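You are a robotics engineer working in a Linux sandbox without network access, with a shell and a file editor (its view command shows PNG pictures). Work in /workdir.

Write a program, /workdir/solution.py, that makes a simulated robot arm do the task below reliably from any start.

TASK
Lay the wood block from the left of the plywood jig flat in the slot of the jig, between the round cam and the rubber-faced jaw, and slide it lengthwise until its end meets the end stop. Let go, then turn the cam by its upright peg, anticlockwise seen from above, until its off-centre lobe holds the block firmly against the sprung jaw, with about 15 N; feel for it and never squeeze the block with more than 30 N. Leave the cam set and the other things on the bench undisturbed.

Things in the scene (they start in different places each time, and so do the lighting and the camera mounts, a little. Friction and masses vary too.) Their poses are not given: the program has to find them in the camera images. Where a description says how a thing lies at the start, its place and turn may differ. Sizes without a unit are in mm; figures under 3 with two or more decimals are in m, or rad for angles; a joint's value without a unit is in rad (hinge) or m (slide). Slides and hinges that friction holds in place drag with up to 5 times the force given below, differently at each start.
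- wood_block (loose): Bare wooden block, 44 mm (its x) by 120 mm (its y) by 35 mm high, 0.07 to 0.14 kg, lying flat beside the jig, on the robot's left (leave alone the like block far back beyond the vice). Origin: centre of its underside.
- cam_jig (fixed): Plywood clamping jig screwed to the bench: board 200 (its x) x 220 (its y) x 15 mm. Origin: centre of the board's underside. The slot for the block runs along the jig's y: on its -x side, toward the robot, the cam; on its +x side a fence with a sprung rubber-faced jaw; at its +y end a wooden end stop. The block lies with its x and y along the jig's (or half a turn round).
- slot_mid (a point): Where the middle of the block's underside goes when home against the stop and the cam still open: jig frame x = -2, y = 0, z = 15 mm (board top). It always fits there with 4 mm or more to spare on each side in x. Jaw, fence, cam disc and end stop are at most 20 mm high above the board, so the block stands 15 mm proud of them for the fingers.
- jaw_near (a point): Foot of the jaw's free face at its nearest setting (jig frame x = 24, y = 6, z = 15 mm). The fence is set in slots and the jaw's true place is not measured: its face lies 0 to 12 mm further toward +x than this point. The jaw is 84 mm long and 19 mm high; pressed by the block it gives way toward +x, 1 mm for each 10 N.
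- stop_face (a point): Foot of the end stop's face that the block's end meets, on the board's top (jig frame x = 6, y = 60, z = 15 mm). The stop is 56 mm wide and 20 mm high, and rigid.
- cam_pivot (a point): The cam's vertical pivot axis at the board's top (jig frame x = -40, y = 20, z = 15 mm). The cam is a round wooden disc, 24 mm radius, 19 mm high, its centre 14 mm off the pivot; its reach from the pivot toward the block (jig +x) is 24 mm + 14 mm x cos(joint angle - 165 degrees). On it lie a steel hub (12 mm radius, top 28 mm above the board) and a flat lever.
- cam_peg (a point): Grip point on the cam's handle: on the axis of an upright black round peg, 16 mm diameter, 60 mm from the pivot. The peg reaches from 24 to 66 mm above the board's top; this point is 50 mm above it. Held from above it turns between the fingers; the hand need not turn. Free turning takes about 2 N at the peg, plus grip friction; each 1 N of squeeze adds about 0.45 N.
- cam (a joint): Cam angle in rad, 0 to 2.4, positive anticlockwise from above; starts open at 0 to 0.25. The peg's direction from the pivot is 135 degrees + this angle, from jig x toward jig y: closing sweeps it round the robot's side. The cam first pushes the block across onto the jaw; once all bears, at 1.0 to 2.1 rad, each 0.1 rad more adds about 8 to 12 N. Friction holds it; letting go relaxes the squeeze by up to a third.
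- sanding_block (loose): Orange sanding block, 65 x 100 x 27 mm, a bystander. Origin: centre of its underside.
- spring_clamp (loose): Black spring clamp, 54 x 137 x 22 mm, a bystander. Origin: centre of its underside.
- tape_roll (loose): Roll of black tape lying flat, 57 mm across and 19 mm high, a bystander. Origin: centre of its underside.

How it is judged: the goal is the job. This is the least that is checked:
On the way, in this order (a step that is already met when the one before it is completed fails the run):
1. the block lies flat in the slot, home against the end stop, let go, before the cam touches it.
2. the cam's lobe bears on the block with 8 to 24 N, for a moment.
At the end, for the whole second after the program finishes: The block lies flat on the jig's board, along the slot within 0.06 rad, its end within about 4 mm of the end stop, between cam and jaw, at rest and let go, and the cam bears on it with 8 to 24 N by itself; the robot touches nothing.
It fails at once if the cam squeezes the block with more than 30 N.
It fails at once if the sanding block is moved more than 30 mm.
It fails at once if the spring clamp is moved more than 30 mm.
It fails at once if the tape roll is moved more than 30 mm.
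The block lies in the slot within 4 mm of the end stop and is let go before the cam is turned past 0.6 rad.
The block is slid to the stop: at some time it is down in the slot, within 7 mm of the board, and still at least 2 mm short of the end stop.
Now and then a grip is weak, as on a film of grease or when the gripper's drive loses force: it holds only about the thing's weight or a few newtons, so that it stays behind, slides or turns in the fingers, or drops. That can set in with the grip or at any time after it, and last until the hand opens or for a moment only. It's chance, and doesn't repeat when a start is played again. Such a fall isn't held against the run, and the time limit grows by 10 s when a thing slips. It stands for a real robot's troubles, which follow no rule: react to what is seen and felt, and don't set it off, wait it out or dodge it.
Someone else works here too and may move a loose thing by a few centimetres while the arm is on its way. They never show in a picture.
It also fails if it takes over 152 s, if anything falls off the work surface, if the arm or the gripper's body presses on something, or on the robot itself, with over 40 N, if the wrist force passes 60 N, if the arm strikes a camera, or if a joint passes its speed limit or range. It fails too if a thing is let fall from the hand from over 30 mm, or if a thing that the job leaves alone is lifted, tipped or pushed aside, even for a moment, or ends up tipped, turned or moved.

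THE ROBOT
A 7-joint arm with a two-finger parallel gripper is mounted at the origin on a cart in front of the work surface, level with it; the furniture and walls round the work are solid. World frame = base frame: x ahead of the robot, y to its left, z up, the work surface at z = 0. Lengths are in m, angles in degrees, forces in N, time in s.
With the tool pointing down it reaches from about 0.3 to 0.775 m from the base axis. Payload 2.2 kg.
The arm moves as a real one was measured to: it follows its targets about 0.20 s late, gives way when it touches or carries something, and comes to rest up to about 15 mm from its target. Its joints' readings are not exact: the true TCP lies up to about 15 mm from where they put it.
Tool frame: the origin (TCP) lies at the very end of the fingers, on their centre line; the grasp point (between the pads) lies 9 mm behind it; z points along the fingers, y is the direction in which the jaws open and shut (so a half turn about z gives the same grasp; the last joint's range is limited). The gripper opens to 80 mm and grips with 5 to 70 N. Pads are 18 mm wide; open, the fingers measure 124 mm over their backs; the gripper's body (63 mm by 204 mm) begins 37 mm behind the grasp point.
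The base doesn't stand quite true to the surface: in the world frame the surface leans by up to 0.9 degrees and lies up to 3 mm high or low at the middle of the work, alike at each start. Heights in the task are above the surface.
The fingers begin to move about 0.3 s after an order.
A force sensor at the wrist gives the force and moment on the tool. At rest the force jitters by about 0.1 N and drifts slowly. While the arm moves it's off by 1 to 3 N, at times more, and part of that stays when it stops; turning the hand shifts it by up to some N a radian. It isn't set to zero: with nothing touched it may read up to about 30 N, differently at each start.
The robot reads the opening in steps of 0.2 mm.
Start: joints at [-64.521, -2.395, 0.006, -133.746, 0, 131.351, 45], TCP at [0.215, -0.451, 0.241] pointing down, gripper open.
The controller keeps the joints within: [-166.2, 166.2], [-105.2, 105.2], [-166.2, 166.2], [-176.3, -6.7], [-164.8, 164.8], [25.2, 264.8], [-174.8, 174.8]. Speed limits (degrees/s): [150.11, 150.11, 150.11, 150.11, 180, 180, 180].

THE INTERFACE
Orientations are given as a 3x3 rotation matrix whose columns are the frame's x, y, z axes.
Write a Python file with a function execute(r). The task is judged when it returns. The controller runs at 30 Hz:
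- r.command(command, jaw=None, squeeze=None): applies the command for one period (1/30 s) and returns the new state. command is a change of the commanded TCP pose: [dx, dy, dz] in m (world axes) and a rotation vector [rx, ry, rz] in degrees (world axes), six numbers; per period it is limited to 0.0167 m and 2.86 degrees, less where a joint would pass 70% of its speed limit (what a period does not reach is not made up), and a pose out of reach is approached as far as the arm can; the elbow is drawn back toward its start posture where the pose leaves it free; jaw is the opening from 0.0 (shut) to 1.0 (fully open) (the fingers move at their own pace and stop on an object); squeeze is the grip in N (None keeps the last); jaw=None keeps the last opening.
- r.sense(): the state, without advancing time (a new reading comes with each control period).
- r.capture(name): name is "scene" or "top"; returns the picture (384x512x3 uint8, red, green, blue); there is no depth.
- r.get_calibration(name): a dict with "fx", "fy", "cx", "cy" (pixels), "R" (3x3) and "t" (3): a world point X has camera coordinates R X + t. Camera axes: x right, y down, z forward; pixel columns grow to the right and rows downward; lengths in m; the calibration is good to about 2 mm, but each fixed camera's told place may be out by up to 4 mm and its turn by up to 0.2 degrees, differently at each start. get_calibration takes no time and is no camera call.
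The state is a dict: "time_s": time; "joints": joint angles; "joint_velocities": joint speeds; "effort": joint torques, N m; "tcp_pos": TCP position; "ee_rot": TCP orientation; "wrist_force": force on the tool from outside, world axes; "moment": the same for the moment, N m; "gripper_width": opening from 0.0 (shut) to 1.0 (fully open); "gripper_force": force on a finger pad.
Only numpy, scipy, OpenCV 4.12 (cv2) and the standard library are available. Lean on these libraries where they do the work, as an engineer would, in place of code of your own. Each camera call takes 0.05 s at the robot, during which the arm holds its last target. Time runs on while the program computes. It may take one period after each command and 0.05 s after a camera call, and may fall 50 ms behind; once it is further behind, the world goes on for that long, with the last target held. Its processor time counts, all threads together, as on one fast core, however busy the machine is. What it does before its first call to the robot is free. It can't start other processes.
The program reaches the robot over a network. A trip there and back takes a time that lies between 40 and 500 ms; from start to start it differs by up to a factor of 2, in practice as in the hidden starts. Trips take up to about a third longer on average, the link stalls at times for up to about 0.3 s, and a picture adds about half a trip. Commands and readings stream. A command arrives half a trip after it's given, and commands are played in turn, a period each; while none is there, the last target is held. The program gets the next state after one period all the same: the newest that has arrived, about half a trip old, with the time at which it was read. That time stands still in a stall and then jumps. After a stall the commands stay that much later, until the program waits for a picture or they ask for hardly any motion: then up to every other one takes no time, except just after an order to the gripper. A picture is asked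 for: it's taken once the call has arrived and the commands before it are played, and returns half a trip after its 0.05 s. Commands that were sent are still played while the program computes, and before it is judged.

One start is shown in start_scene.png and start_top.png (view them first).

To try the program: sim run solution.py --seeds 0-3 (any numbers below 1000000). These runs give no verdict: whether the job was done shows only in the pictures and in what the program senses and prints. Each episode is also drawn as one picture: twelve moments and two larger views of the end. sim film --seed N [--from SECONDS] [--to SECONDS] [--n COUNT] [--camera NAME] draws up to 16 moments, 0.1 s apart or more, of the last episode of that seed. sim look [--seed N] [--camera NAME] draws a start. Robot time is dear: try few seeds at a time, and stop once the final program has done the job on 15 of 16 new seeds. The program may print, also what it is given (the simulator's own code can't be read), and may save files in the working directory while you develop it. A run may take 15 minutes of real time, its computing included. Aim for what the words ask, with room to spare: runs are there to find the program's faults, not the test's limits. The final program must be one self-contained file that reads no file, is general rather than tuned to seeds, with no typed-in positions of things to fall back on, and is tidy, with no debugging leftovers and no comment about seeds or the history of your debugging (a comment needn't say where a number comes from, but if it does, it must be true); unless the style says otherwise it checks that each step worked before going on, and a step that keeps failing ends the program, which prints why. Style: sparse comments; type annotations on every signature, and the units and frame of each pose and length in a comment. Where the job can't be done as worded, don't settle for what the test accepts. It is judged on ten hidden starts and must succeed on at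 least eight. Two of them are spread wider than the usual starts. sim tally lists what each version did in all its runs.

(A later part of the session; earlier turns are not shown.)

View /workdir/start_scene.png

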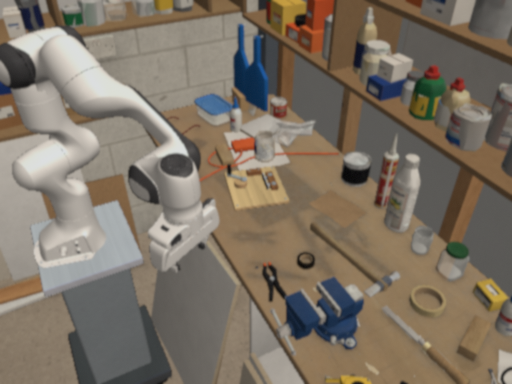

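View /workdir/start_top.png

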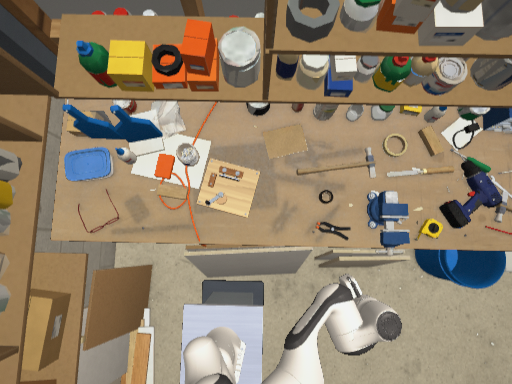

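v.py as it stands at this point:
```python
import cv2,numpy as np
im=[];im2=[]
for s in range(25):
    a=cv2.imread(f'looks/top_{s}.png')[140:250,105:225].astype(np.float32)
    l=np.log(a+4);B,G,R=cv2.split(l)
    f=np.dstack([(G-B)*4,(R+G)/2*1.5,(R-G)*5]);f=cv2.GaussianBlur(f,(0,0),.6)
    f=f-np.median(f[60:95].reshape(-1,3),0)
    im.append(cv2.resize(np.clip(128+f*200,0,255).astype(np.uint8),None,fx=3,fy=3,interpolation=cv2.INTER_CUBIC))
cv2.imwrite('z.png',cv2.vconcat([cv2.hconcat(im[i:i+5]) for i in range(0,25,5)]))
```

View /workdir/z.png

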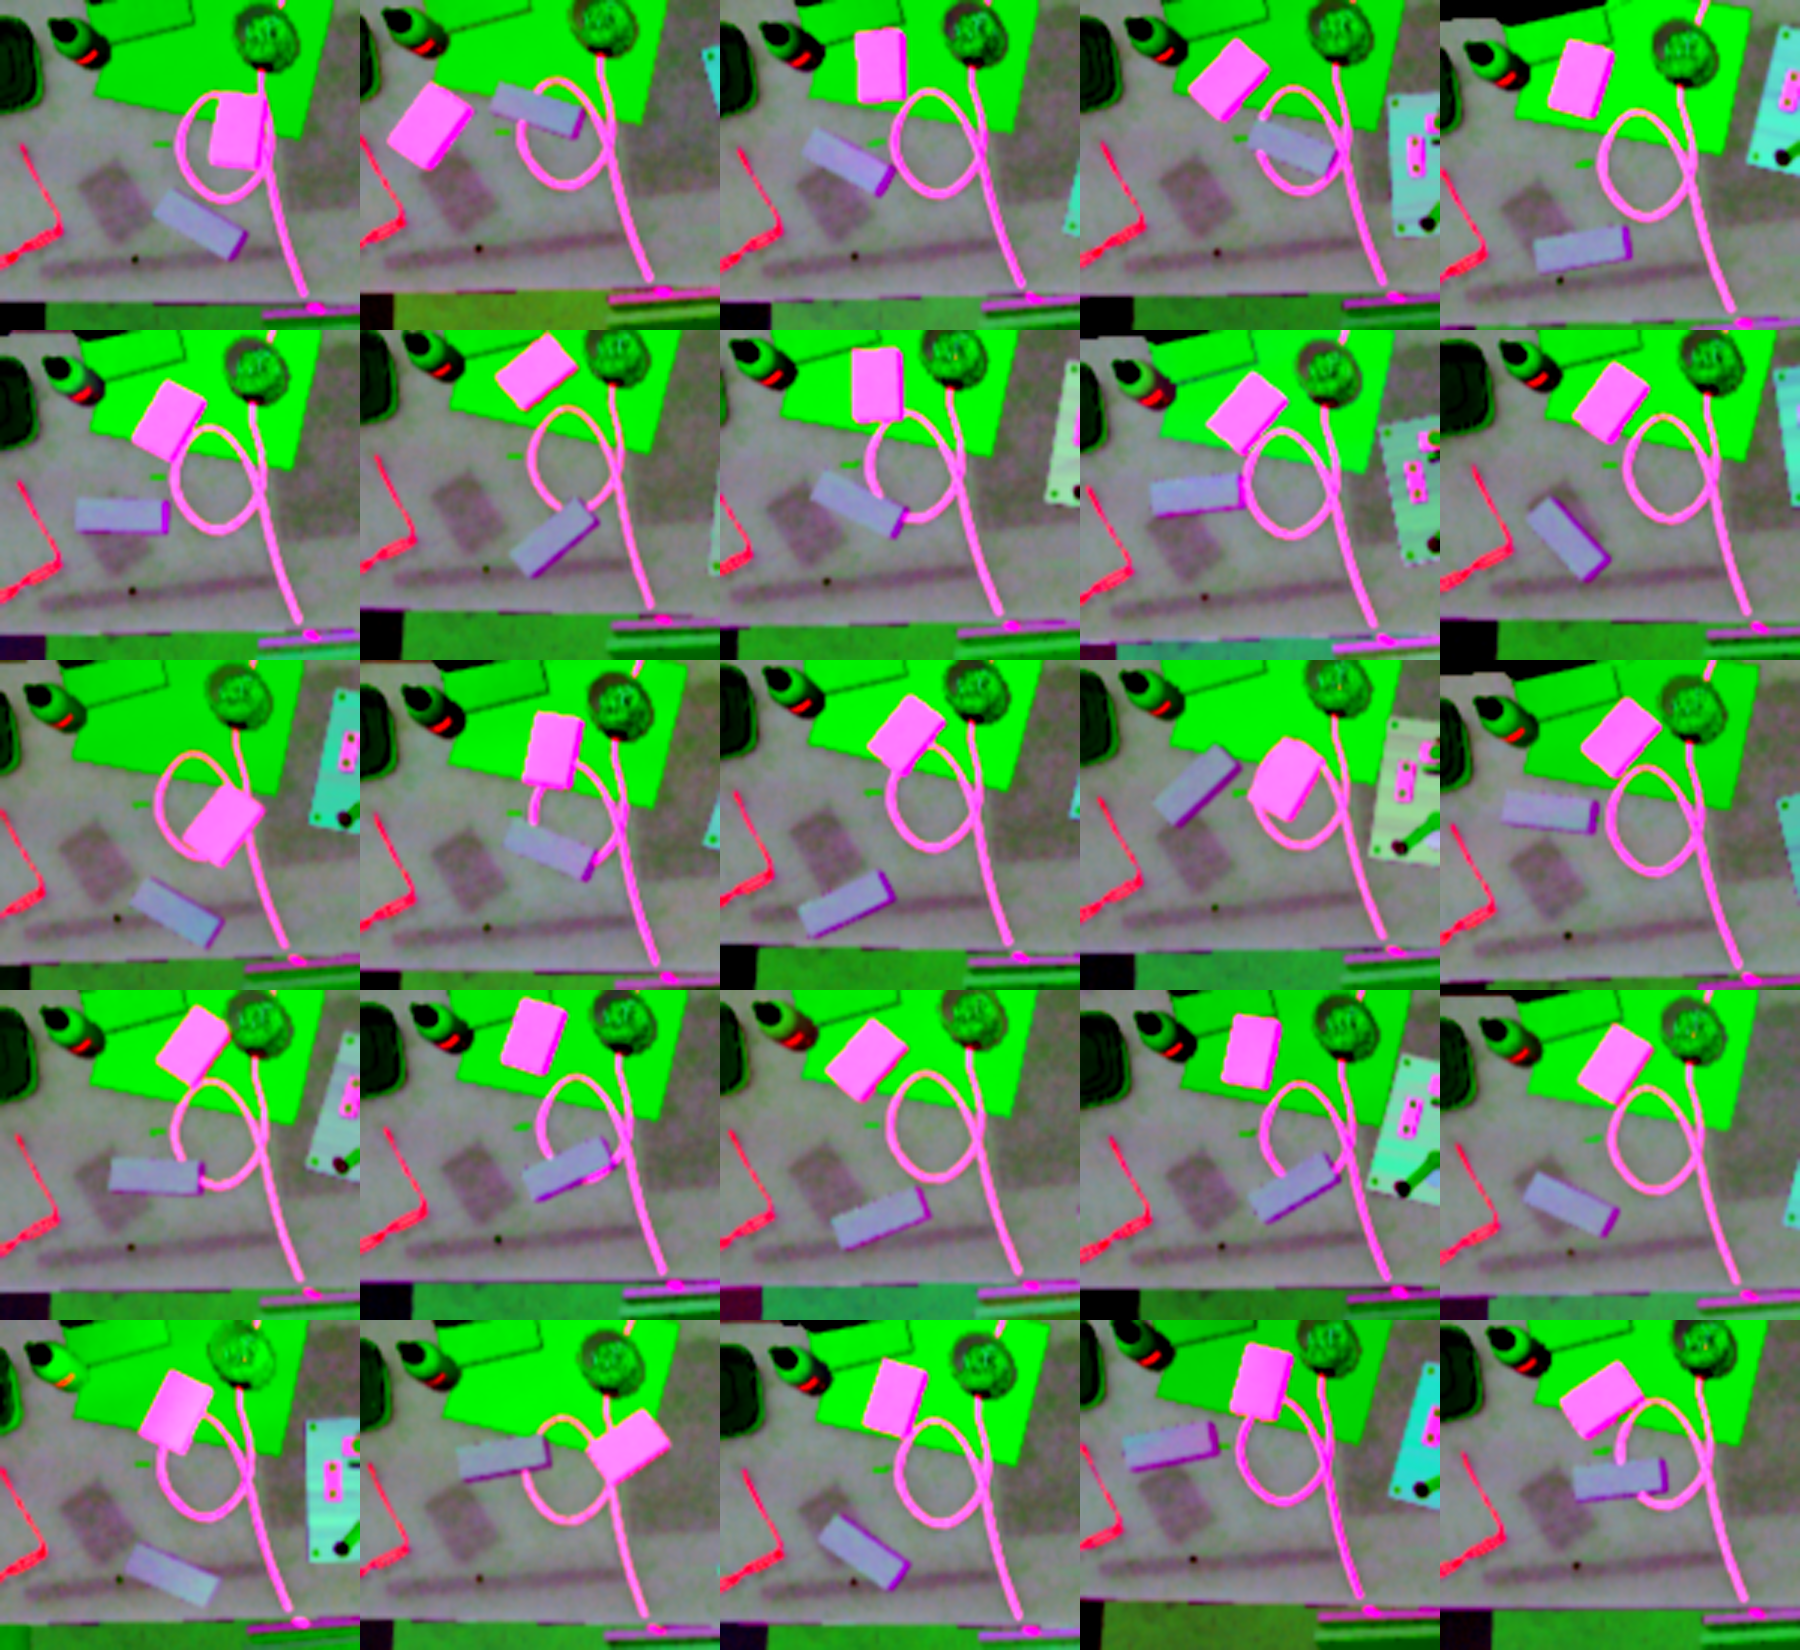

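```bash
cd /workdir; cat > grab.py <<'E'
import pickle,time
def execute(r):
    im=r.capture('top'); t=r.sense()['time_s']
    pickle.dump((r.get_calibration('top'),im,r.get_calibration('scene')),open(f'data/still_{int(im.sum())}.pkl','wb'));print(t,int(im.sum()),r.get_calibration('top')['fx'])
E
sim run grab.py --seeds 1-8 | grep -v -e peaks -e printed -e drawn; sim film --seed 0 --from 0 --to 0.1 --n 1 --camera top
```

```text
seed 1: ran (2.0 s)
    0.4833 69805968 335.08020639910603
seed 2: ran (2.07 s)
    0.525 72484651 335.08020639910603
seed 3: ran (1.86 s)
    0.4 71123264 335.08020639910603
seed 4: ran (2.18 s)
    0.625 68299691 335.08020639910603
seed 5: ran (1.97 s)
    0.5083 67439874 335.08020639910603
seed 6: ran (1.86 s)
    0.3917 66610469 335.08020639910603
seed 7: ran (1.9 s)
    0.4083 68923395 335.08020639910603
seed 8: ran (2.1 s)
    0.5417 69052612 335.08020639910603
8 run
picture: /workdir/pics/part_0_0.png
```

```bash
cd /workdir; cat > vis.py <<'E'
import numpy as np, cv2
from scipy import optimize
def project(cal,X):
    q=np.asarray(X)@cal['R'].T+cal['t']
    return q[...,:2]/q[...,2:]*[cal['fx'],cal['fy']]+[cal['cx'],cal['cy']]
def rz(a):
    c,s=np.cos(a),np.sin(a);return np.array([[c,-s,0],[s,c,0],[0,0,1.]])
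def rect(im,cal,pose,z,half,step,interp=cv2.INTER_LINEAR):
    g=np.arange(-half,half+1e-9,step);X,Y=np.meshgrid(g,g,indexing='ij')
    P=np.dstack([X,Y,X*0+z])@rz(pose[2]).T+[pose[0],pose[1],0]
    u=project(cal,P).astype(np.float32);return cv2.remap(im,u,None,interp)
E
cat > v.py <<'E'
import pickle,glob
from vis import *
D=[pickle.load(open(f,'rb'))[:2] for f in sorted(glob.glob('data/still*'))]
cal,log,pics=pickle.load(open('data/ex0.pkl','rb'));D.insert(0,(cal['top'],pics[0][1]['top']))
def feat(im):
    l=np.log(im.astype(np.float32)+8);return np.dstack([l[...,1],3*(l[...,0]-l[...,1]),2*(l[...,1]-l[...,2])])
# crude model
def tmpl(step,half):
    g=np.arange(-half,half+1e-9,step)*1e3;X,Y=np.meshgrid(g,g,indexing='ij')
    T=np.zeros(X.shape+(3,),np.float32)+[165,135,100]
    T[(abs(X)<100)&(abs(Y)<110)]=[215,180,120]
    T[(abs(X-6)<28)&(abs(Y-71)<11)]=[170,110,60]
    T[(abs(X-62)<13)&(abs(Y-6)<50)]=[170,110,60]
    T[(abs(X-33)<3)&(abs(Y-6)<42)]=[50,50,50]
    T[np.hypot(X+40,Y-20)<12]=[185,190,200]
    return feat(cv2.GaussianBlur(T.astype(np.float32),(0,0),.7))
T=tmpl(.004,.12);out=[];poses=[]
for c,im in D:
    F=feat(im);best=[]
    for a in np.radians(np.arange(-40,41,2)):
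        m=cv2.matchTemplate(rect(F,c,(.55,-.05,a),.025,.4,.004),T,cv2.TM_CCOEFF_NORMED)
        i,j=np.unravel_index(m.argmax(),m.shape);best.append((m.max(),*(rz(a)[:2,:2]@(np.array([i,j])*.004-.28)+[.55,-.05]),a))
    b=max(best)
    # refine on board outline
    def cost(p):
        A=rect(F,c,p*[1e-3,1e-3,1e-2],.015,.12,.001);s=0
        for d in (A[18,20:-20]-A[22,20:-20],A[-19,20:-20]-A[-23,20:-20],A[30:-30,8]-A[30:-30,12],A[30:-30,-9]-A[30:-30,-13]): s+=np.linalg.norm(d.mean(0))
        return -s
    p0=np.array(b[1:])/[1e-3,1e-3,1e-2]
    p=optimize.minimize(cost,p0,method='Nelder-Mead',options=dict(initial_simplex=np.vstack([p0,p0+2*np.eye(3)]))).x*[1e-3,1e-3,1e-2]
    print(np.round(b,4),p.round(4),(-c['R'].T@c['t']).round(3))
    a=rect(im,c,p,.034,.125,.0004,cv2.INTER_CUBIC)[::-1,::-1,::-1].copy()
    for v in range(-100,101,20):
        k=int(312.5-v/.4);a[k,::6]=0;a[::6,k]=0
    out.append(a)
cv2.imwrite('z.png',cv2.vconcat([cv2.hconcat(out[i:i+3]) for i in (0,3,6)]))
E
python3 v.py
```

View /workdir/z.png

View /workdir/pics/part_0_0.png

```text
[ 0.6754  0.566  -0.1561 -0.3142] [ 0.5642 -0.1562 -0.2931] [ 0.394 -0.087  1.388]
[ 0.6007  0.5432 -0.0896 -0.0698] [ 0.5399 -0.089  -0.0685] [ 0.379 -0.117  1.409]
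[ 0.6323  0.6344 -0.1103 -0.1396] [ 0.6382 -0.1098 -0.1312] [ 0.37  -0.099  1.413]
[ 0.7024  0.6687 -0.0424 -0.2793] [ 0.6692 -0.0449 -0.2546] [ 0.398 -0.099  1.382]
[ 0.6274  0.6299 -0.0803 -0.1745] [ 0.6324 -0.0816 -0.1596] [ 0.398 -0.087  1.38 ]
[ 0.6024  0.6031 -0.0285  0.1745] [ 0.6016 -0.0299  0.1713] [ 0.371 -0.091  1.402]
[ 0.6673  0.6456 -0.0933  0.2793] [ 0.6477 -0.0949  0.268 ] [ 0.396 -0.098  1.385]
[ 0.5956  0.5689 -0.0173  0.0349] [ 0.5718 -0.0173  0.053 ] [ 0.396 -0.105  1.407]
[ 0.6833  0.5461 -0.082  -0.2443] [ 0.5479 -0.0818 -0.2457] [ 0.38  -0.105  1.411]
```

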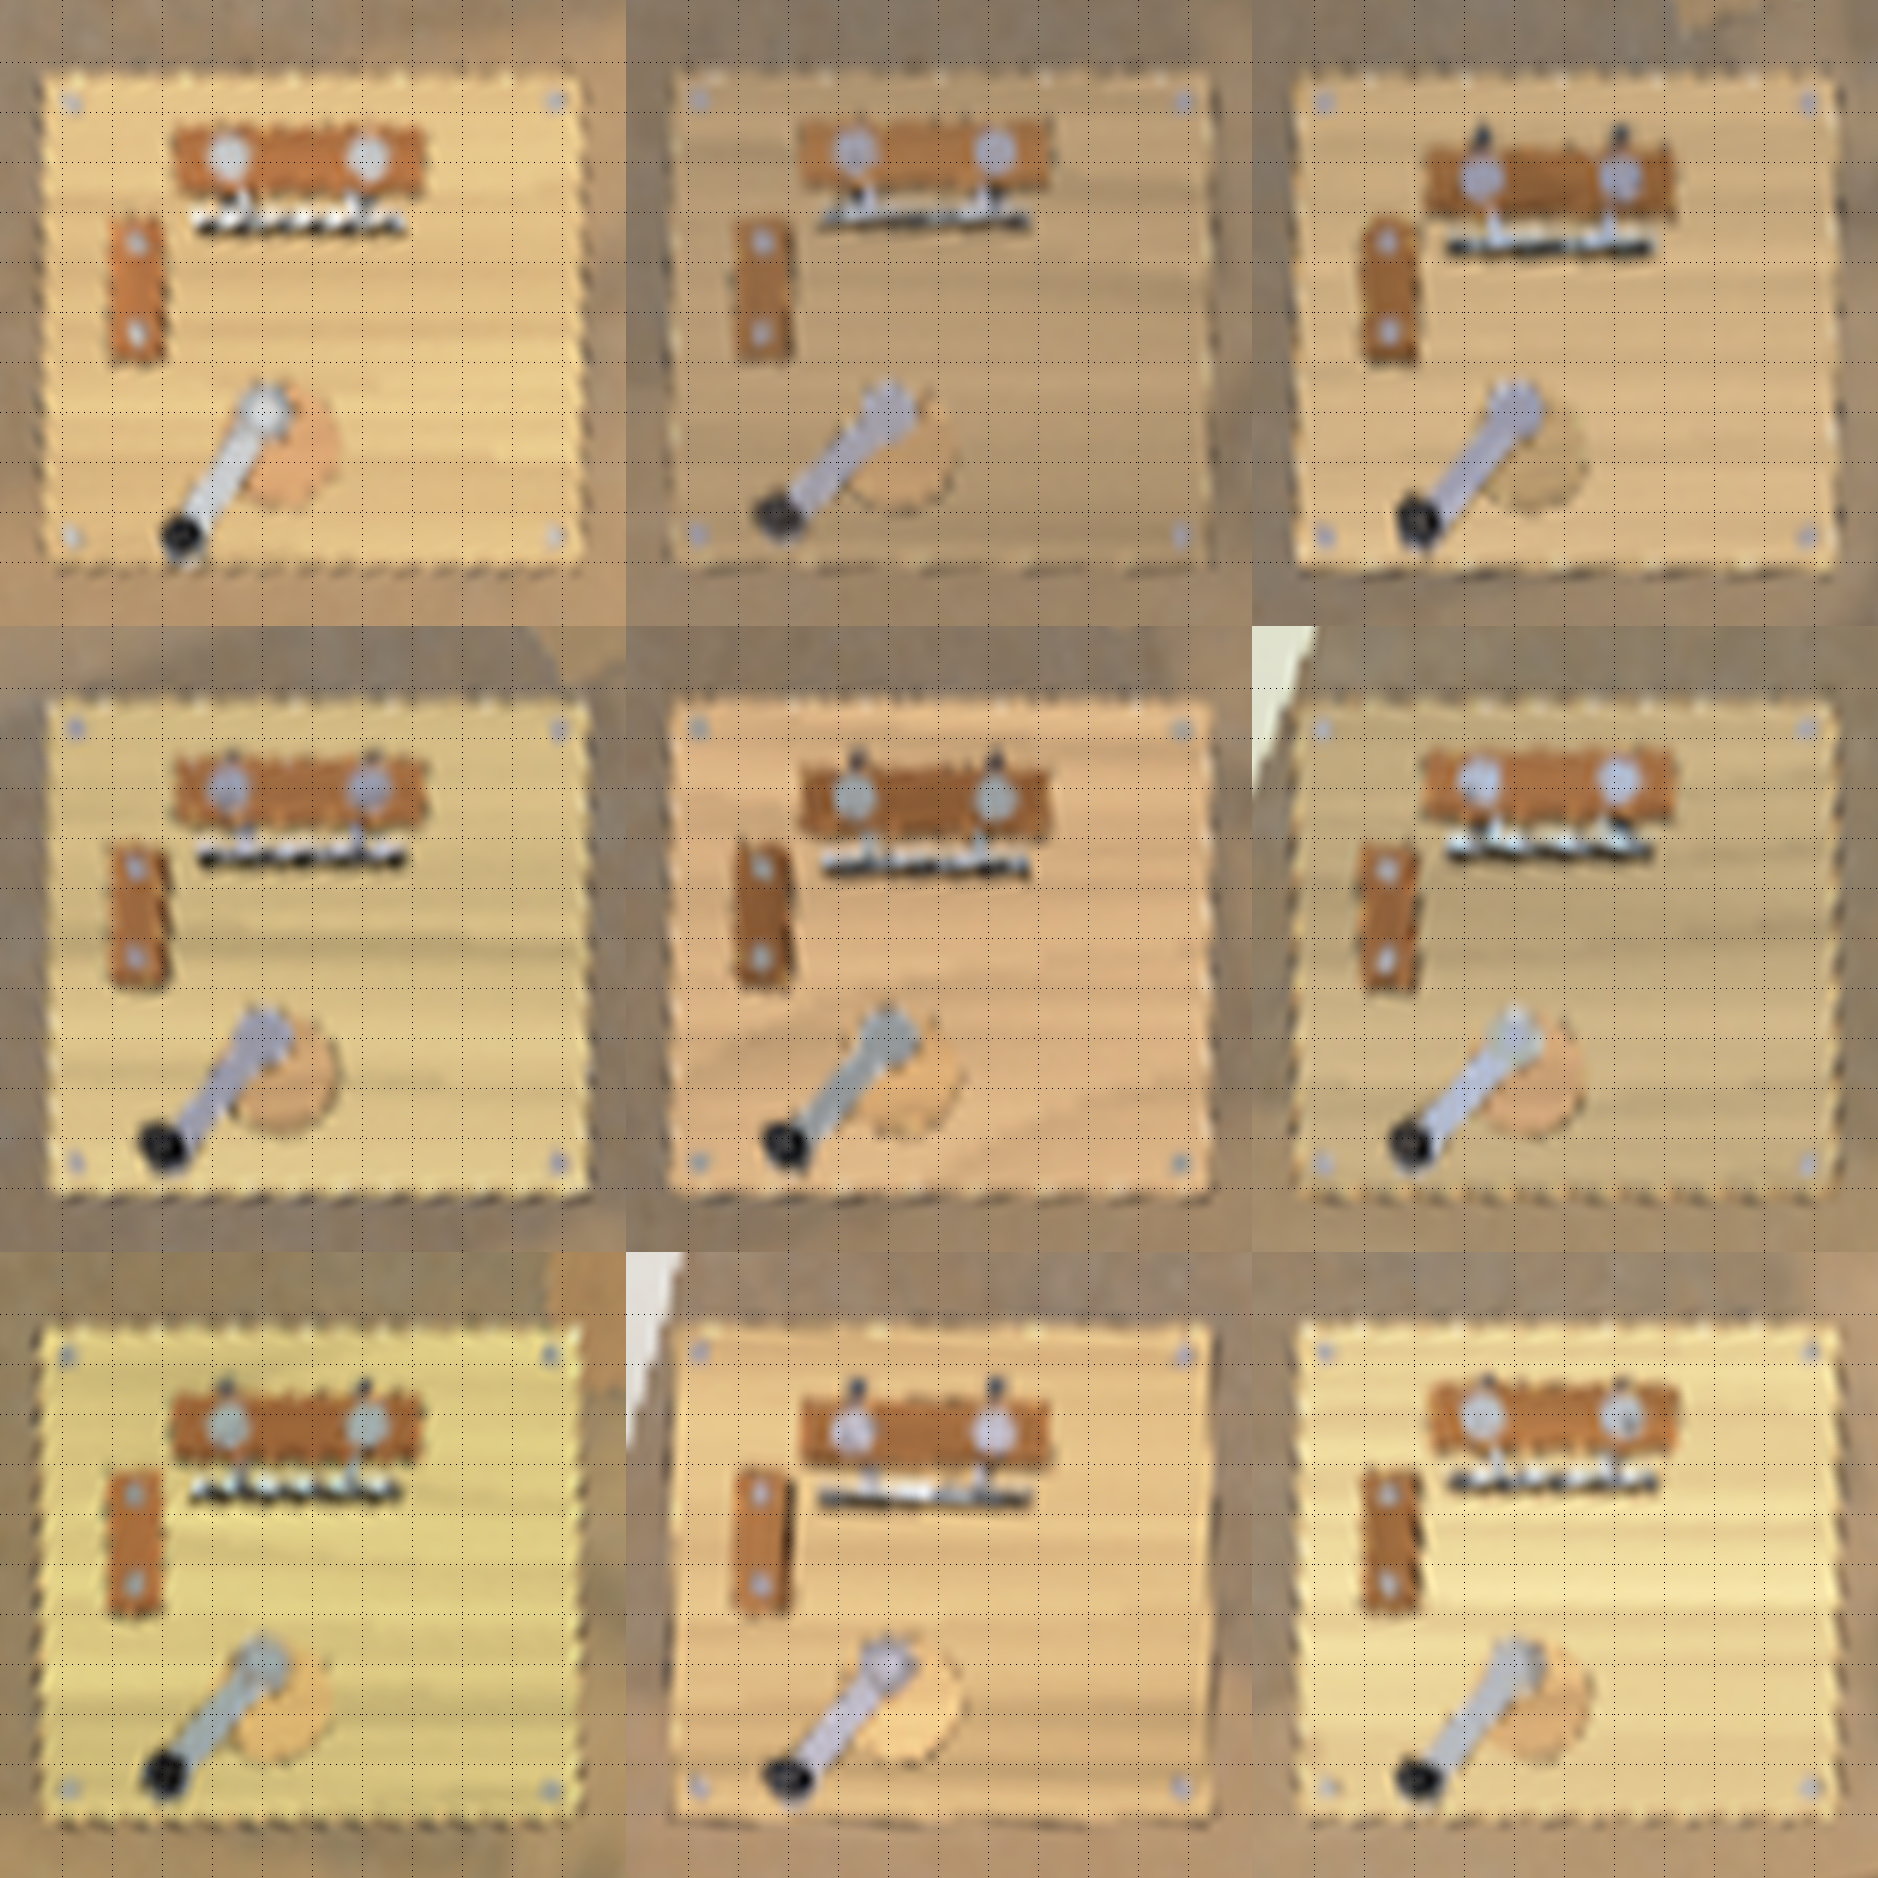

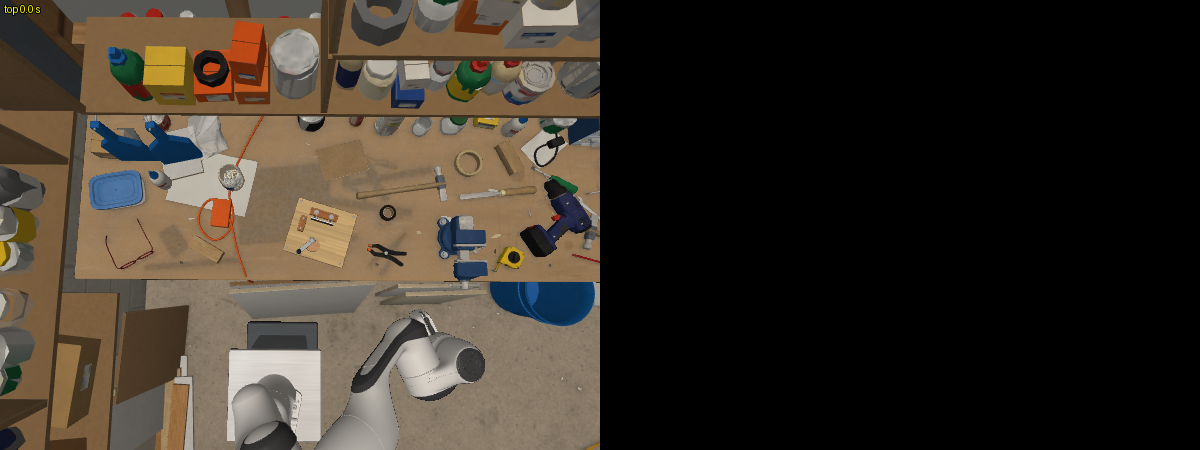

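```bash
cd /workdir; cat > p1.py <<'E'
"""Lay the wood block in the cam jig, slide it to the end stop and set the cam by feel.

Units are m, rad, N and s unless a comment says otherwise. Frames:
  camera frame: the world frame as the top camera's calibration gives it;
  arm frame:    the world frame as the joint readings give it;
  jig frame:    the jig's x and y, with z measured from the board's top.
The jig is found in the picture and then felt with the fingertips, which ties the frames together.
"""
from collections import deque
from dataclasses import dataclass
from typing import Any, Callable, Optional, Sequence

import cv2
import numpy as np
from scipy import optimize
from scipy.spatial.transform import Rotation

Array = np.ndarray

# Block and jig: m, points in the jig frame.
BLOCK_W, BLOCK_L, BLOCK_H = 0.044, 0.120, 0.035
BOARD_HALF, BOARD_H = np.array([0.100, 0.110]), 0.015
JAW_NEAR_X, JAW_TRAVEL, JAW_END_Y = 0.024, 0.012, -0.036
STOP_Y = 0.060
PIVOT = np.array([-0.040, 0.020])
HUB_R, DISC_R, DISC_OFFSET = 0.012, 0.024, 0.014
PEG_ARM, PEG_D, PEG_GRIP_Z, PEG_TOP_Z = 0.060, 0.016, 0.050, 0.066
PEG_PHASE, LOBE_PHASE = np.radians(135), np.radians(165)

# Bench area searched in the picture: m, camera frame, (x, y) of two opposite corners.
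SEARCH_LOW, SEARCH_HIGH = np.array([0.36, -0.40]), np.array([0.82, 0.55])


class Failure(Exception):
    """A step went wrong."""


def rot2(angle: float) -> Array:
    c, s = np.cos(angle), np.sin(angle)
    return np.array([[c, -s], [s, c]])


def unit(angle: float) -> Array:
    return np.array([np.cos(angle), np.sin(angle)])


def wrap_half(angle: float) -> float:
    """The angle modulo a half turn, within +-pi/2."""
    return (angle + np.pi / 2) % np.pi - np.pi / 2


@dataclass
class Pose:
    xy: Array  # m, in the parent frame
    yaw: float  # rad

    def to_parent(self, xy: Sequence[float]) -> Array:
        return np.asarray(xy) @ rot2(self.yaw).T + self.xy

    def to_local(self, xy: Sequence[float]) -> Array:
        return (np.asarray(xy) - self.xy) @ rot2(self.yaw)


# ---------------------------------------------------------------- vision

class Camera:
    """Pinhole model; points are in m, camera frame, z above the bench."""

    def __init__(self, calibration: dict) -> None:
        self.rot, self.shift = np.asarray(calibration["R"]), np.asarray(calibration["t"])
        self.focal = np.array([calibration["fx"], calibration["fy"]])
        self.centre = np.array([calibration["cx"], calibration["cy"]])
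        self.origin = -self.rot.T @ self.shift

    def project(self, xy: Array, z: float) -> Array:
        q = xy @ self.rot[:, :2].T + z * self.rot[:, 2] + self.shift
        return q[..., :2] / q[..., 2:] * self.focal + self.centre

    def on_plane(self, pixels: Array, z: float) -> Array:
        rays = np.c_[(pixels - self.centre) / self.focal, np.ones(len(pixels))] @ self.rot
        return self.origin[:2] + rays[:, :2] / rays[:, 2:] * (z - self.origin[2])

    def sample(self, image: Array, xy: Array, z: float) -> Array:
        return cv2.remap(image, self.project(xy, z).astype(np.float32), None, cv2.INTER_LINEAR)

    def prism_mask(self, shape: Sequence[int], pose: Pose, half: Sequence[float],
                   low: float, high: float) -> Array:
        """Pixels covered by an upright box: half sizes and heights in m."""
        corners = pose.to_parent(np.array([[1, 1], [1, -1], [-1, -1], [-1, 1]]) * half)
        pixels = np.vstack([self.project(corners, low), self.project(corners, high)])
        hull = cv2.convexHull(np.rint(pixels).astype(np.int32))
        return cv2.fillConvexPoly(np.zeros(shape[:2], np.uint8), hull, 1) > 0


def grid(half: Sequence[float], step: float) -> Array:
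    """Points (m) filling a rectangle round the origin, indexed [x, y]."""
    nx, ny = np.rint(np.asarray(half) / step).astype(int)
    return np.moveaxis(np.mgrid[-nx:nx + 1, -ny:ny + 1], 0, -1) * step


def box_depth(xy: Array, centre: Sequence[float], half: Sequence[float]) -> Array:
    """How far (m) points lie inside a rectangle; negative outside."""
    return np.minimum(half[0] - np.abs(xy[..., 0] - centre[0]), half[1] - np.abs(xy[..., 1] - centre[1]))


def disc_depth(xy: Array, centre: Sequence[float], radius: float) -> Array:
    return radius - np.hypot(xy[..., 0] - centre[0], xy[..., 1] - centre[1])


def log_colour(image: Array) -> Array:
    """Brightness, redness and yellowness, on which the lighting acts as an offset."""
    red, green, blue = cv2.split(np.log(image.astype(np.float32) + 4))
    return np.dstack([green, red - green, green - blue])


def search(camera: Camera, image: Array, z: float, template: Array, step: float,
           yaws: Array, method: int) -> tuple[float, Pose]:
    """Best match in the search area of a metric template (step m per cell) lying at height z."""
    middle, half = (SEARCH_LOW + SEARCH_HIGH) / 2, (SEARCH_HIGH - SEARCH_LOW) / 2
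    margin = np.array(template.shape[:2]) // 2
    best = (-np.inf, Pose(middle, 0.0))
    for yaw in yaws:
        xy = Pose(middle, yaw).to_parent(grid(np.abs(rot2(yaw)) @ half + margin * step, step))
        score = cv2.matchTemplate(camera.sample(image, xy, z), template, method)
        centres = xy[margin[0]:-margin[0], margin[1]:-margin[1]]
        score[box_depth(centres, middle, half) < 0] = -np.inf
        peak = np.unravel_index(score.argmax(), score.shape)
        if score[peak] > best[0]:
            best = (float(score[peak]), Pose(centres[peak], float(yaw)))
    return best


BENCH, PLY, SIDE, HARDWOOD, STEEL, BLACK, DISC = range(7)
TYPICAL_RGB = np.array([[160, 132, 100], [210, 178, 125], [95, 70, 45], [165, 108, 62],
                        [175, 178, 188], [35, 35, 35], [215, 168, 115]], np.float32)


def draw_jig(at_height: Callable[[float], Array], setting: float, cam: float, blur: float) -> Array:
    """Share of each material in each sample; at_height(z) gives the samples' jig-frame xy (m)."""
    base, deck, peg_top = at_height(0.0), at_height(0.020), at_height(PEG_TOP_Z)
    lever, jaw = at_height(0.026), JAW_NEAR_X + setting
    along = (lever - PIVOT) @ rot2(PEG_PHASE + cam)
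    peg = PIVOT + PEG_ARM * unit(PEG_PHASE + cam)
    lobe = PIVOT + DISC_OFFSET * unit(cam - LOBE_PHASE)
    stop = (0.006, 0.071), (0.028, 0.011)
    fence = (jaw + 0.030, 0.006), (0.013, 0.050)
    layers = [
        (SIDE, box_depth(at_height(-BOARD_H), (0, 0), BOARD_HALF)),
        (PLY, box_depth(base, (0, 0), BOARD_HALF)),
        (STEEL, disc_depth(np.abs(base), (0.088, 0.098), 0.004)),
        (SIDE, np.maximum(box_depth(base, *stop), box_depth(base, *fence))),
        (HARDWOOD, np.maximum(box_depth(deck, *stop), box_depth(deck, *fence))),
        (STEEL, disc_depth(np.abs(deck - stop[0]), (0.018, 0.0), 0.004)),
        (STEEL, disc_depth(np.abs(deck - fence[0]), (0.0, 0.028), 0.0085)),
        (BLACK, box_depth(base, (jaw + 0.002, 0.006), (0.002, 0.042))),
        (STEEL, box_depth(deck, (jaw + 0.0055, 0.006), (0.0025, 0.042))),
        (BLACK, box_depth(deck, (jaw + 0.0015, 0.006), (0.0015, 0.042))),
        (SIDE, disc_depth(base, lobe, DISC_R)),
        (DISC, disc_depth(deck, lobe, DISC_R)),
        (STEEL, np.maximum(disc_depth(lever, PIVOT, HUB_R), box_depth(along, (0.032, 0), (0.032, 0.007)))),
        (BLACK, np.maximum(disc_depth(lever, peg, PEG_D / 2), disc_depth(peg_top, peg, PEG_D / 2))),
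    ]
    shares = np.zeros(base.shape[:-1] + (len(TYPICAL_RGB),))
    shares[..., BENCH] = 1
    for material, depth in layers:
        cover = np.clip(0.5 + depth / blur, 0, 1)
        shares *= 1 - cover[..., None]
        shares[..., material] += cover
    return shares


def find_jig(camera: Camera, image: Array) -> tuple[Pose, float, float]:
    """Jig pose (camera frame), the jaw's setting (m) and the cam angle (rad)."""
    step, weights = 0.004, np.array([1, 3, 2], np.float32)
    cells = grid(BOARD_HALF + 0.008, step)
    template = log_colour(draw_jig(lambda z: cells, JAW_TRAVEL / 2, 0.12, 0.008) @ TYPICAL_RGB)
    smooth = log_colour(cv2.GaussianBlur(image, (0, 0), 0.7))
    score, rough = search(camera, smooth * weights, BOARD_H + 0.015, template * weights, step,
                          np.radians(np.arange(-60, 61, 4)), cv2.TM_CCOEFF_NORMED)
    if score < 0.4:
        raise Failure(f"the jig is not in the picture (match {score:.2f})")

    rows, cols = np.nonzero(camera.prism_mask(image.shape, rough, BOARD_HALF + 0.010, BOARD_H, BOARD_H))
    seen = cv2.GaussianBlur(image.astype(np.float32), (0, 0), 0.6)[rows, cols]
    pixels = np.c_[cols, rows]
    low, high = camera.on_plane(pixels, BOARD_H), camera.on_plane(pixels, BOARD_H + 1.0)

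    def residual(p: Array) -> Array:
        pose = Pose(p[:2], p[2])
        foot, lean = pose.to_local(low), (high - low) @ rot2(p[2])
        shares = draw_jig(lambda z: foot + z * lean, p[3], p[4], 0.007)
        prior = 0.5 * np.eye(len(TYPICAL_RGB))
        colours = np.linalg.solve(shares.T @ shares + prior, shares.T @ seen + prior @ TYPICAL_RGB)
        return (shares @ colours - seen).ravel()

    fit = optimize.least_squares(residual, [*rough.xy, rough.yaw, JAW_TRAVEL / 2, 0.12], loss="soft_l1",
                                 f_scale=12, x_scale=[0.001, 0.001, 0.01, 0.001, 0.02], ftol=1e-4, max_nfev=20).x
    return Pose(fit[:2], fit[2]), float(np.clip(fit[3], 0, JAW_TRAVEL)), float(fit[4])


def find_cam_angle(camera: Camera, image: Array, jig: Pose) -> float:
    """Cam angle (rad) from the black peg's place on its circle; jig is in the camera frame."""
    angles = np.arange(-0.1, 2.5, 0.01)
    spots = PIVOT + PEG_ARM * unit(PEG_PHASE + angles).T
    patch = grid((0.006, 0.006), 0.002).reshape(-1, 2)
    shade = camera.sample(image.max(axis=2).astype(np.float32), jig.to_parent(spots[:, None] + patch),
                          BOARD_H + PEG_GRIP_Z).mean(axis=1)
    if shade.min() > 0.65 * np.median(shade):
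        raise Failure("the cam's peg is not in the picture")
    return float(angles[shade < 0.75 * shade.min() + 0.25 * np.median(shade)].mean())


class Eyes:
    """Finds the jig in the first top picture, and the block in any."""

    def __init__(self, camera: Camera, first: Array) -> None:
        self.camera, self.first = camera, first
        self.jig, self.setting, self.cam = find_jig(camera, first)
        area = grid((SEARCH_HIGH - SEARCH_LOW) / 2, 0.004) + (SEARCH_LOW + SEARCH_HIGH) / 2
        bench = camera.sample(log_colour(first), area, 0.0)[area[..., 0] < 0.65]
        # The block is about as bright and as red as the bench, but yellower.
        self.colour = np.median(bench, axis=0) + [0.02, 0.0, 0.10]
        off_jig = ~camera.prism_mask(first.shape, self.jig, BOARD_HALF + 0.004, 0.0, BOARD_H)
        columns = np.arange(first.shape[1])
        left = columns < camera.project(self.jig.xy, 0.0)[0]
        self.start = self.match(self.likeness(first, (0.25, 0.05, 0.05)) * (off_jig & left))
        core = self.start.to_parent(grid((0.014, 0.050), 0.004))
        self.colour = np.median(camera.sample(log_colour(first), core, BLOCK_H), axis=(0, 1))

    def likeness(self, image: Array, spread: Sequence[float]) -> Array:
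        offset = (log_colour(cv2.GaussianBlur(image.astype(np.float32), (0, 0), 0.5)) - self.colour) / spread
        return np.exp(-0.5 * (offset ** 2).sum(axis=2)).astype(np.float32)

    def on_board(self, xy: Array) -> bool:
        return bool(box_depth(self.jig.to_local(xy), (0, 0), BOARD_HALF) > 0)

    def match(self, likeness: Array) -> Pose:
        """Pose (camera frame) of the block's top face in a map of block-like pixels."""
        def kernel(step: float) -> tuple[Array, Array]:
            cells = grid((BLOCK_W / 2 + 0.012, BLOCK_L / 2 + 0.012), step)
            inside = np.clip(0.5 + box_depth(cells, (0, 0), (BLOCK_W / 2, BLOCK_L / 2)) / 0.004, 0, 1)
            return cells, (inside / inside.sum() - (1 - inside) / (1 - inside).sum()).astype(np.float32)

        _, rough = search(self.camera, likeness, BLOCK_H, kernel(0.004)[1], 0.004,
                          np.radians(np.arange(-90, 90, 6)), cv2.TM_CCORR)
        z = BLOCK_H + BOARD_H * self.on_board(rough.xy)
        cells, weights = kernel(0.002)

        def cost(p: Array) -> float:
            return -float((self.camera.sample(likeness, Pose(p[:2], p[2]).to_parent(cells), z) * weights).sum())

        guess = np.r_[rough.xy, rough.yaw]
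        simplex = np.vstack([guess, guess + np.diag([0.003, 0.003, 0.05])])
        fit = optimize.minimize(cost, guess, method="Nelder-Mead",
                                options={"initial_simplex": simplex, "xatol": 2e-4, "fatol": 1e-3})
        self.score = -fit.fun
        if -fit.fun < 0.25:
            raise Failure(f"the block is not in the picture (match {-fit.fun:.2f})")
        return Pose(fit.x[:2], wrap_half(fit.x[2]))

    def find_block(self, image: Array) -> Pose:
        """The block is where it began, or where the picture has changed since."""
        change = cv2.GaussianBlur(cv2.absdiff(image, self.first).max(axis=2).astype(np.float32), (0, 0), 0.6)
        began = self.camera.prism_mask(image.shape, self.start, (BLOCK_W / 2 + 0.006, BLOCK_L / 2 + 0.006),
                                       0.0, BLOCK_H)
        fresh = np.maximum(np.clip((change - 2.5) / 2.5, 0, 1), began)
        return self.match(self.likeness(image, (0.20, 0.05, 0.05)) * fresh)
E
cat > v.py <<'E'
import pickle,glob,time
from p1 import *
D=[pickle.load(open(f,'rb'))[:2] for f in sorted(glob.glob('data/still*'))]
cal,log,pics=pickle.load(open('data/ex0.pkl','rb'));D.insert(0,(cal['top'],pics[0][1]['top']))
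D+=[(cal['top'],cv2.imread(f'looks/top_{s}.png')[...,::-1].copy()) for s in range(9,25)]
out=[]
for c,im in D:
    cam=Camera(c);t=time.process_time();e=Eyes(cam,im);t1=time.process_time();s0=e.score;b=e.find_block(im);t2=time.process_time()
    area = grid((SEARCH_HIGH - SEARCH_LOW) / 2, 0.004) + (SEARCH_LOW + SEARCH_HIGH) / 2
    bench = np.median(cam.sample(log_colour(im), area, 0.0)[area[..., 0] < 0.65],axis=0)
    print(e.jig.xy.round(4),round(e.jig.yaw,4),'set %.1f cam %.3f %.3f'%(e.setting*1e3,e.cam,find_cam_angle(cam,im,e.jig)),b.xy.round(3),round(b.yaw,2),((b.xy-e.start.xy)*1e3).round(1),'%.2f %.2f'%(s0,e.score),(e.colour-bench).round(3),'%.2f %.2f'%(t1-t,t2-t1))
    a=cv2.resize(im[130:250,110:310,::-1],None,fx=2.4*1,fy=2.4,interpolation=cv2.INTER_CUBIC)
    for p,h,z in((b,(.022,.06),.035),(e.jig,BOARD_HALF,.015)):
        u=cam.project(p.to_parent(np.array([[1,1],[1,-1],[-1,-1],[-1,1]])*h),z)
        cv2.polylines(a,[np.rint(((u-[110,130]+.5)*2.4-.5)*16).astype(np.int32)],True,(255,0,0),1,cv2.LINE_AA,4)
    out.append(a)
cv2.imwrite('z.png',cv2.vconcat([cv2.hconcat(out[i:i+4]) for i in range(0,24,4)]))
E
OMP_NUM_THREADS=1 python3 v.py
```

View /workdir/z.png

```text
[ 0.5639 -0.1567] -0.297 set 8.1 cam 0.233 0.245 [0.502 0.249] -0.53 [0.5 1.5] 0.62 0.74 [0.036 0.019 0.079] 0.58 0.14
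[ 0.5398 -0.0892] -0.0751 set 10.6 cam 0.024 0.025 [0.494 0.241] 0.74 [1.  1.4] 0.62 0.75 [0.039 0.014 0.075] 0.54 0.13
[ 0.6382 -0.1105] -0.1325 set 0.0 cam 0.119 0.130 [0.556 0.353] -0.02 [1.9 1.3] 0.63 0.75 [0.04  0.015 0.082] 0.56 0.14
[ 0.6693 -0.0455] -0.2582 set 6.0 cam 0.130 0.150 [0.488 0.307] 0.16 [0.6 1. ] 0.67 0.77 [0.044 0.017 0.085] 0.56 0.14
[ 0.6328 -0.0821] -0.1659 set 1.8 cam 0.092 0.105 [0.55  0.292] -0.49 [0.3 1.3] 0.63 0.72 [0.041 0.015 0.084] 0.56 0.13
[ 0.6019 -0.0298] 0.1684 set 8.5 cam 0.073 0.085 [0.591 0.345] 0.1 [1.2 1.2] 0.63 0.72 [0.041 0.017 0.086] 0.52 0.13
[ 0.6478 -0.0949] 0.2682 set 2.9 cam 0.089 0.095 [0.633 0.262] -0.33 [0.1 1.3] 0.65 0.73 [0.052 0.013 0.081] 0.54 0.13
[ 0.5712 -0.0174] 0.0496 set 0.6 cam 0.111 0.125 [0.592 0.227] -0.39 [0.1 0.9] 0.64 0.76 [0.045 0.018 0.08 ] 0.51 0.13
[ 0.5476 -0.0825] -0.25 set 6.4 cam 0.141 0.150 [0.586 0.347] -0.53 [0.9 0.5] 0.55 0.73 [0.026 0.028 0.098] 0.56 0.13
[ 0.6815 -0.0486] 0.1525 set 7.1 cam 0.014 0.030 [0.521 0.348] -0.8 [0.3 1.7] 0.67 0.79 [0.042 0.018 0.086] 0.55 0.13
[ 0.6621 -0.0197] -0.1875 set 4.2 cam 0.188 0.200 [0.462 0.279] -0.54 [0.2 1.5] 0.62 0.68 [0.042 0.007 0.079] 0.58 0.14
[ 0.6208 -0.0777] -0.2908 set 0.3 cam 0.177 0.190 [0.549 0.265] -0.36 [0.2 1.1] 0.54 0.68 [0.028 0.021 0.081] 0.56 0.14
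[ 0.6687 -0.0789] -0.2227 set 0.9 cam 0.052 0.070 [0.473 0.349] 0.46 [0.4 1.7] 0.64 0.75 [0.043 0.019 0.087] 0.57 0.13
[0.6247 0.0106] -0.12 set 0.4 cam 0.057 0.070 [0.637 0.369] 0.77 [0.6 2.3] 0.58 0.76 [0.041 0.011 0.065] 0.58 0.14
[ 0.5494 -0.0631] 0.2411 set 6.3 cam 0.170 0.170 [0.601 0.378] -0.11 [1.3 2.3] 0.49 0.63 [0.029 0.028 0.076] 0.58 0.14
[ 0.6351 -0.0236] -0.2642 set 5.0 cam 0.150 0.170 [0.553 0.31 ] -0.03 [1.5 1. ] 0.61 0.71 [0.038 0.014 0.072] 0.55 0.14
[ 0.601  -0.1066] -0.0845 set 5.1 cam 0.048 0.055 [0.564 0.241] 0.44 [0.6 1.9] 0.60 0.74 [0.045 0.021 0.085] 0.57 0.14
[ 0.5829 -0.083 ] -0.0634 set 1.5 cam 0.062 0.065 [0.495 0.302] 0.4 [1.1 1.5] 0.62 0.75 [0.037 0.019 0.077] 0.58 0.15
[0.6084 0.0077] -0.2409 set 9.5 cam 0.256 0.270 [0.538 0.232] 0.57 [1.4 1.4] 0.62 0.72 [0.036 0.015 0.083] 0.60 0.14
[ 0.5578 -0.0731] -0.2477 set 2.3 cam 0.101 0.115 [0.514 0.344] -0.42 [0.4 1.3] 0.63 0.75 [0.031 0.02  0.079] 0.56 0.13
[ 0.5787 -0.0035] 0.036 set 5.3 cam 0.069 0.080 [0.458 0.281] -0.43 [-0.4  1.1] 0.55 0.65 [0.056 0.022 0.082] 0.54 0.13
[ 0.5266 -0.0943] -0.2698 set 5.9 cam 0.264 0.280 [0.621 0.332] 0.15 [1.6 2.4] 0.48 0.74 [0.053 0.014 0.055] 0.56 0.14
[ 0.5912 -0.133 ] 0.0787 set 4.0 cam 0.131 0.135 [0.49  0.325] -0.6 [0.  1.2] 0.65 0.76 [0.04  0.019 0.082] 0.57 0.13
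[ 0.6371 -0.0252] -0.2615 set 5.6 cam 0.072 0.075 [0.636 0.407] 0.23 [0.4 1.6] 0.51 0.65 [-0.     0.03   0.085] 0.57 0.14
[ 0.6394 -0.0844] 0.0064 set 6.7 cam 0.241 0.255 [0.59  0.281] 0.12 [1.4 1. ] 0.61 0.73 [0.043 0.02  0.087] 0.59 0.14
```

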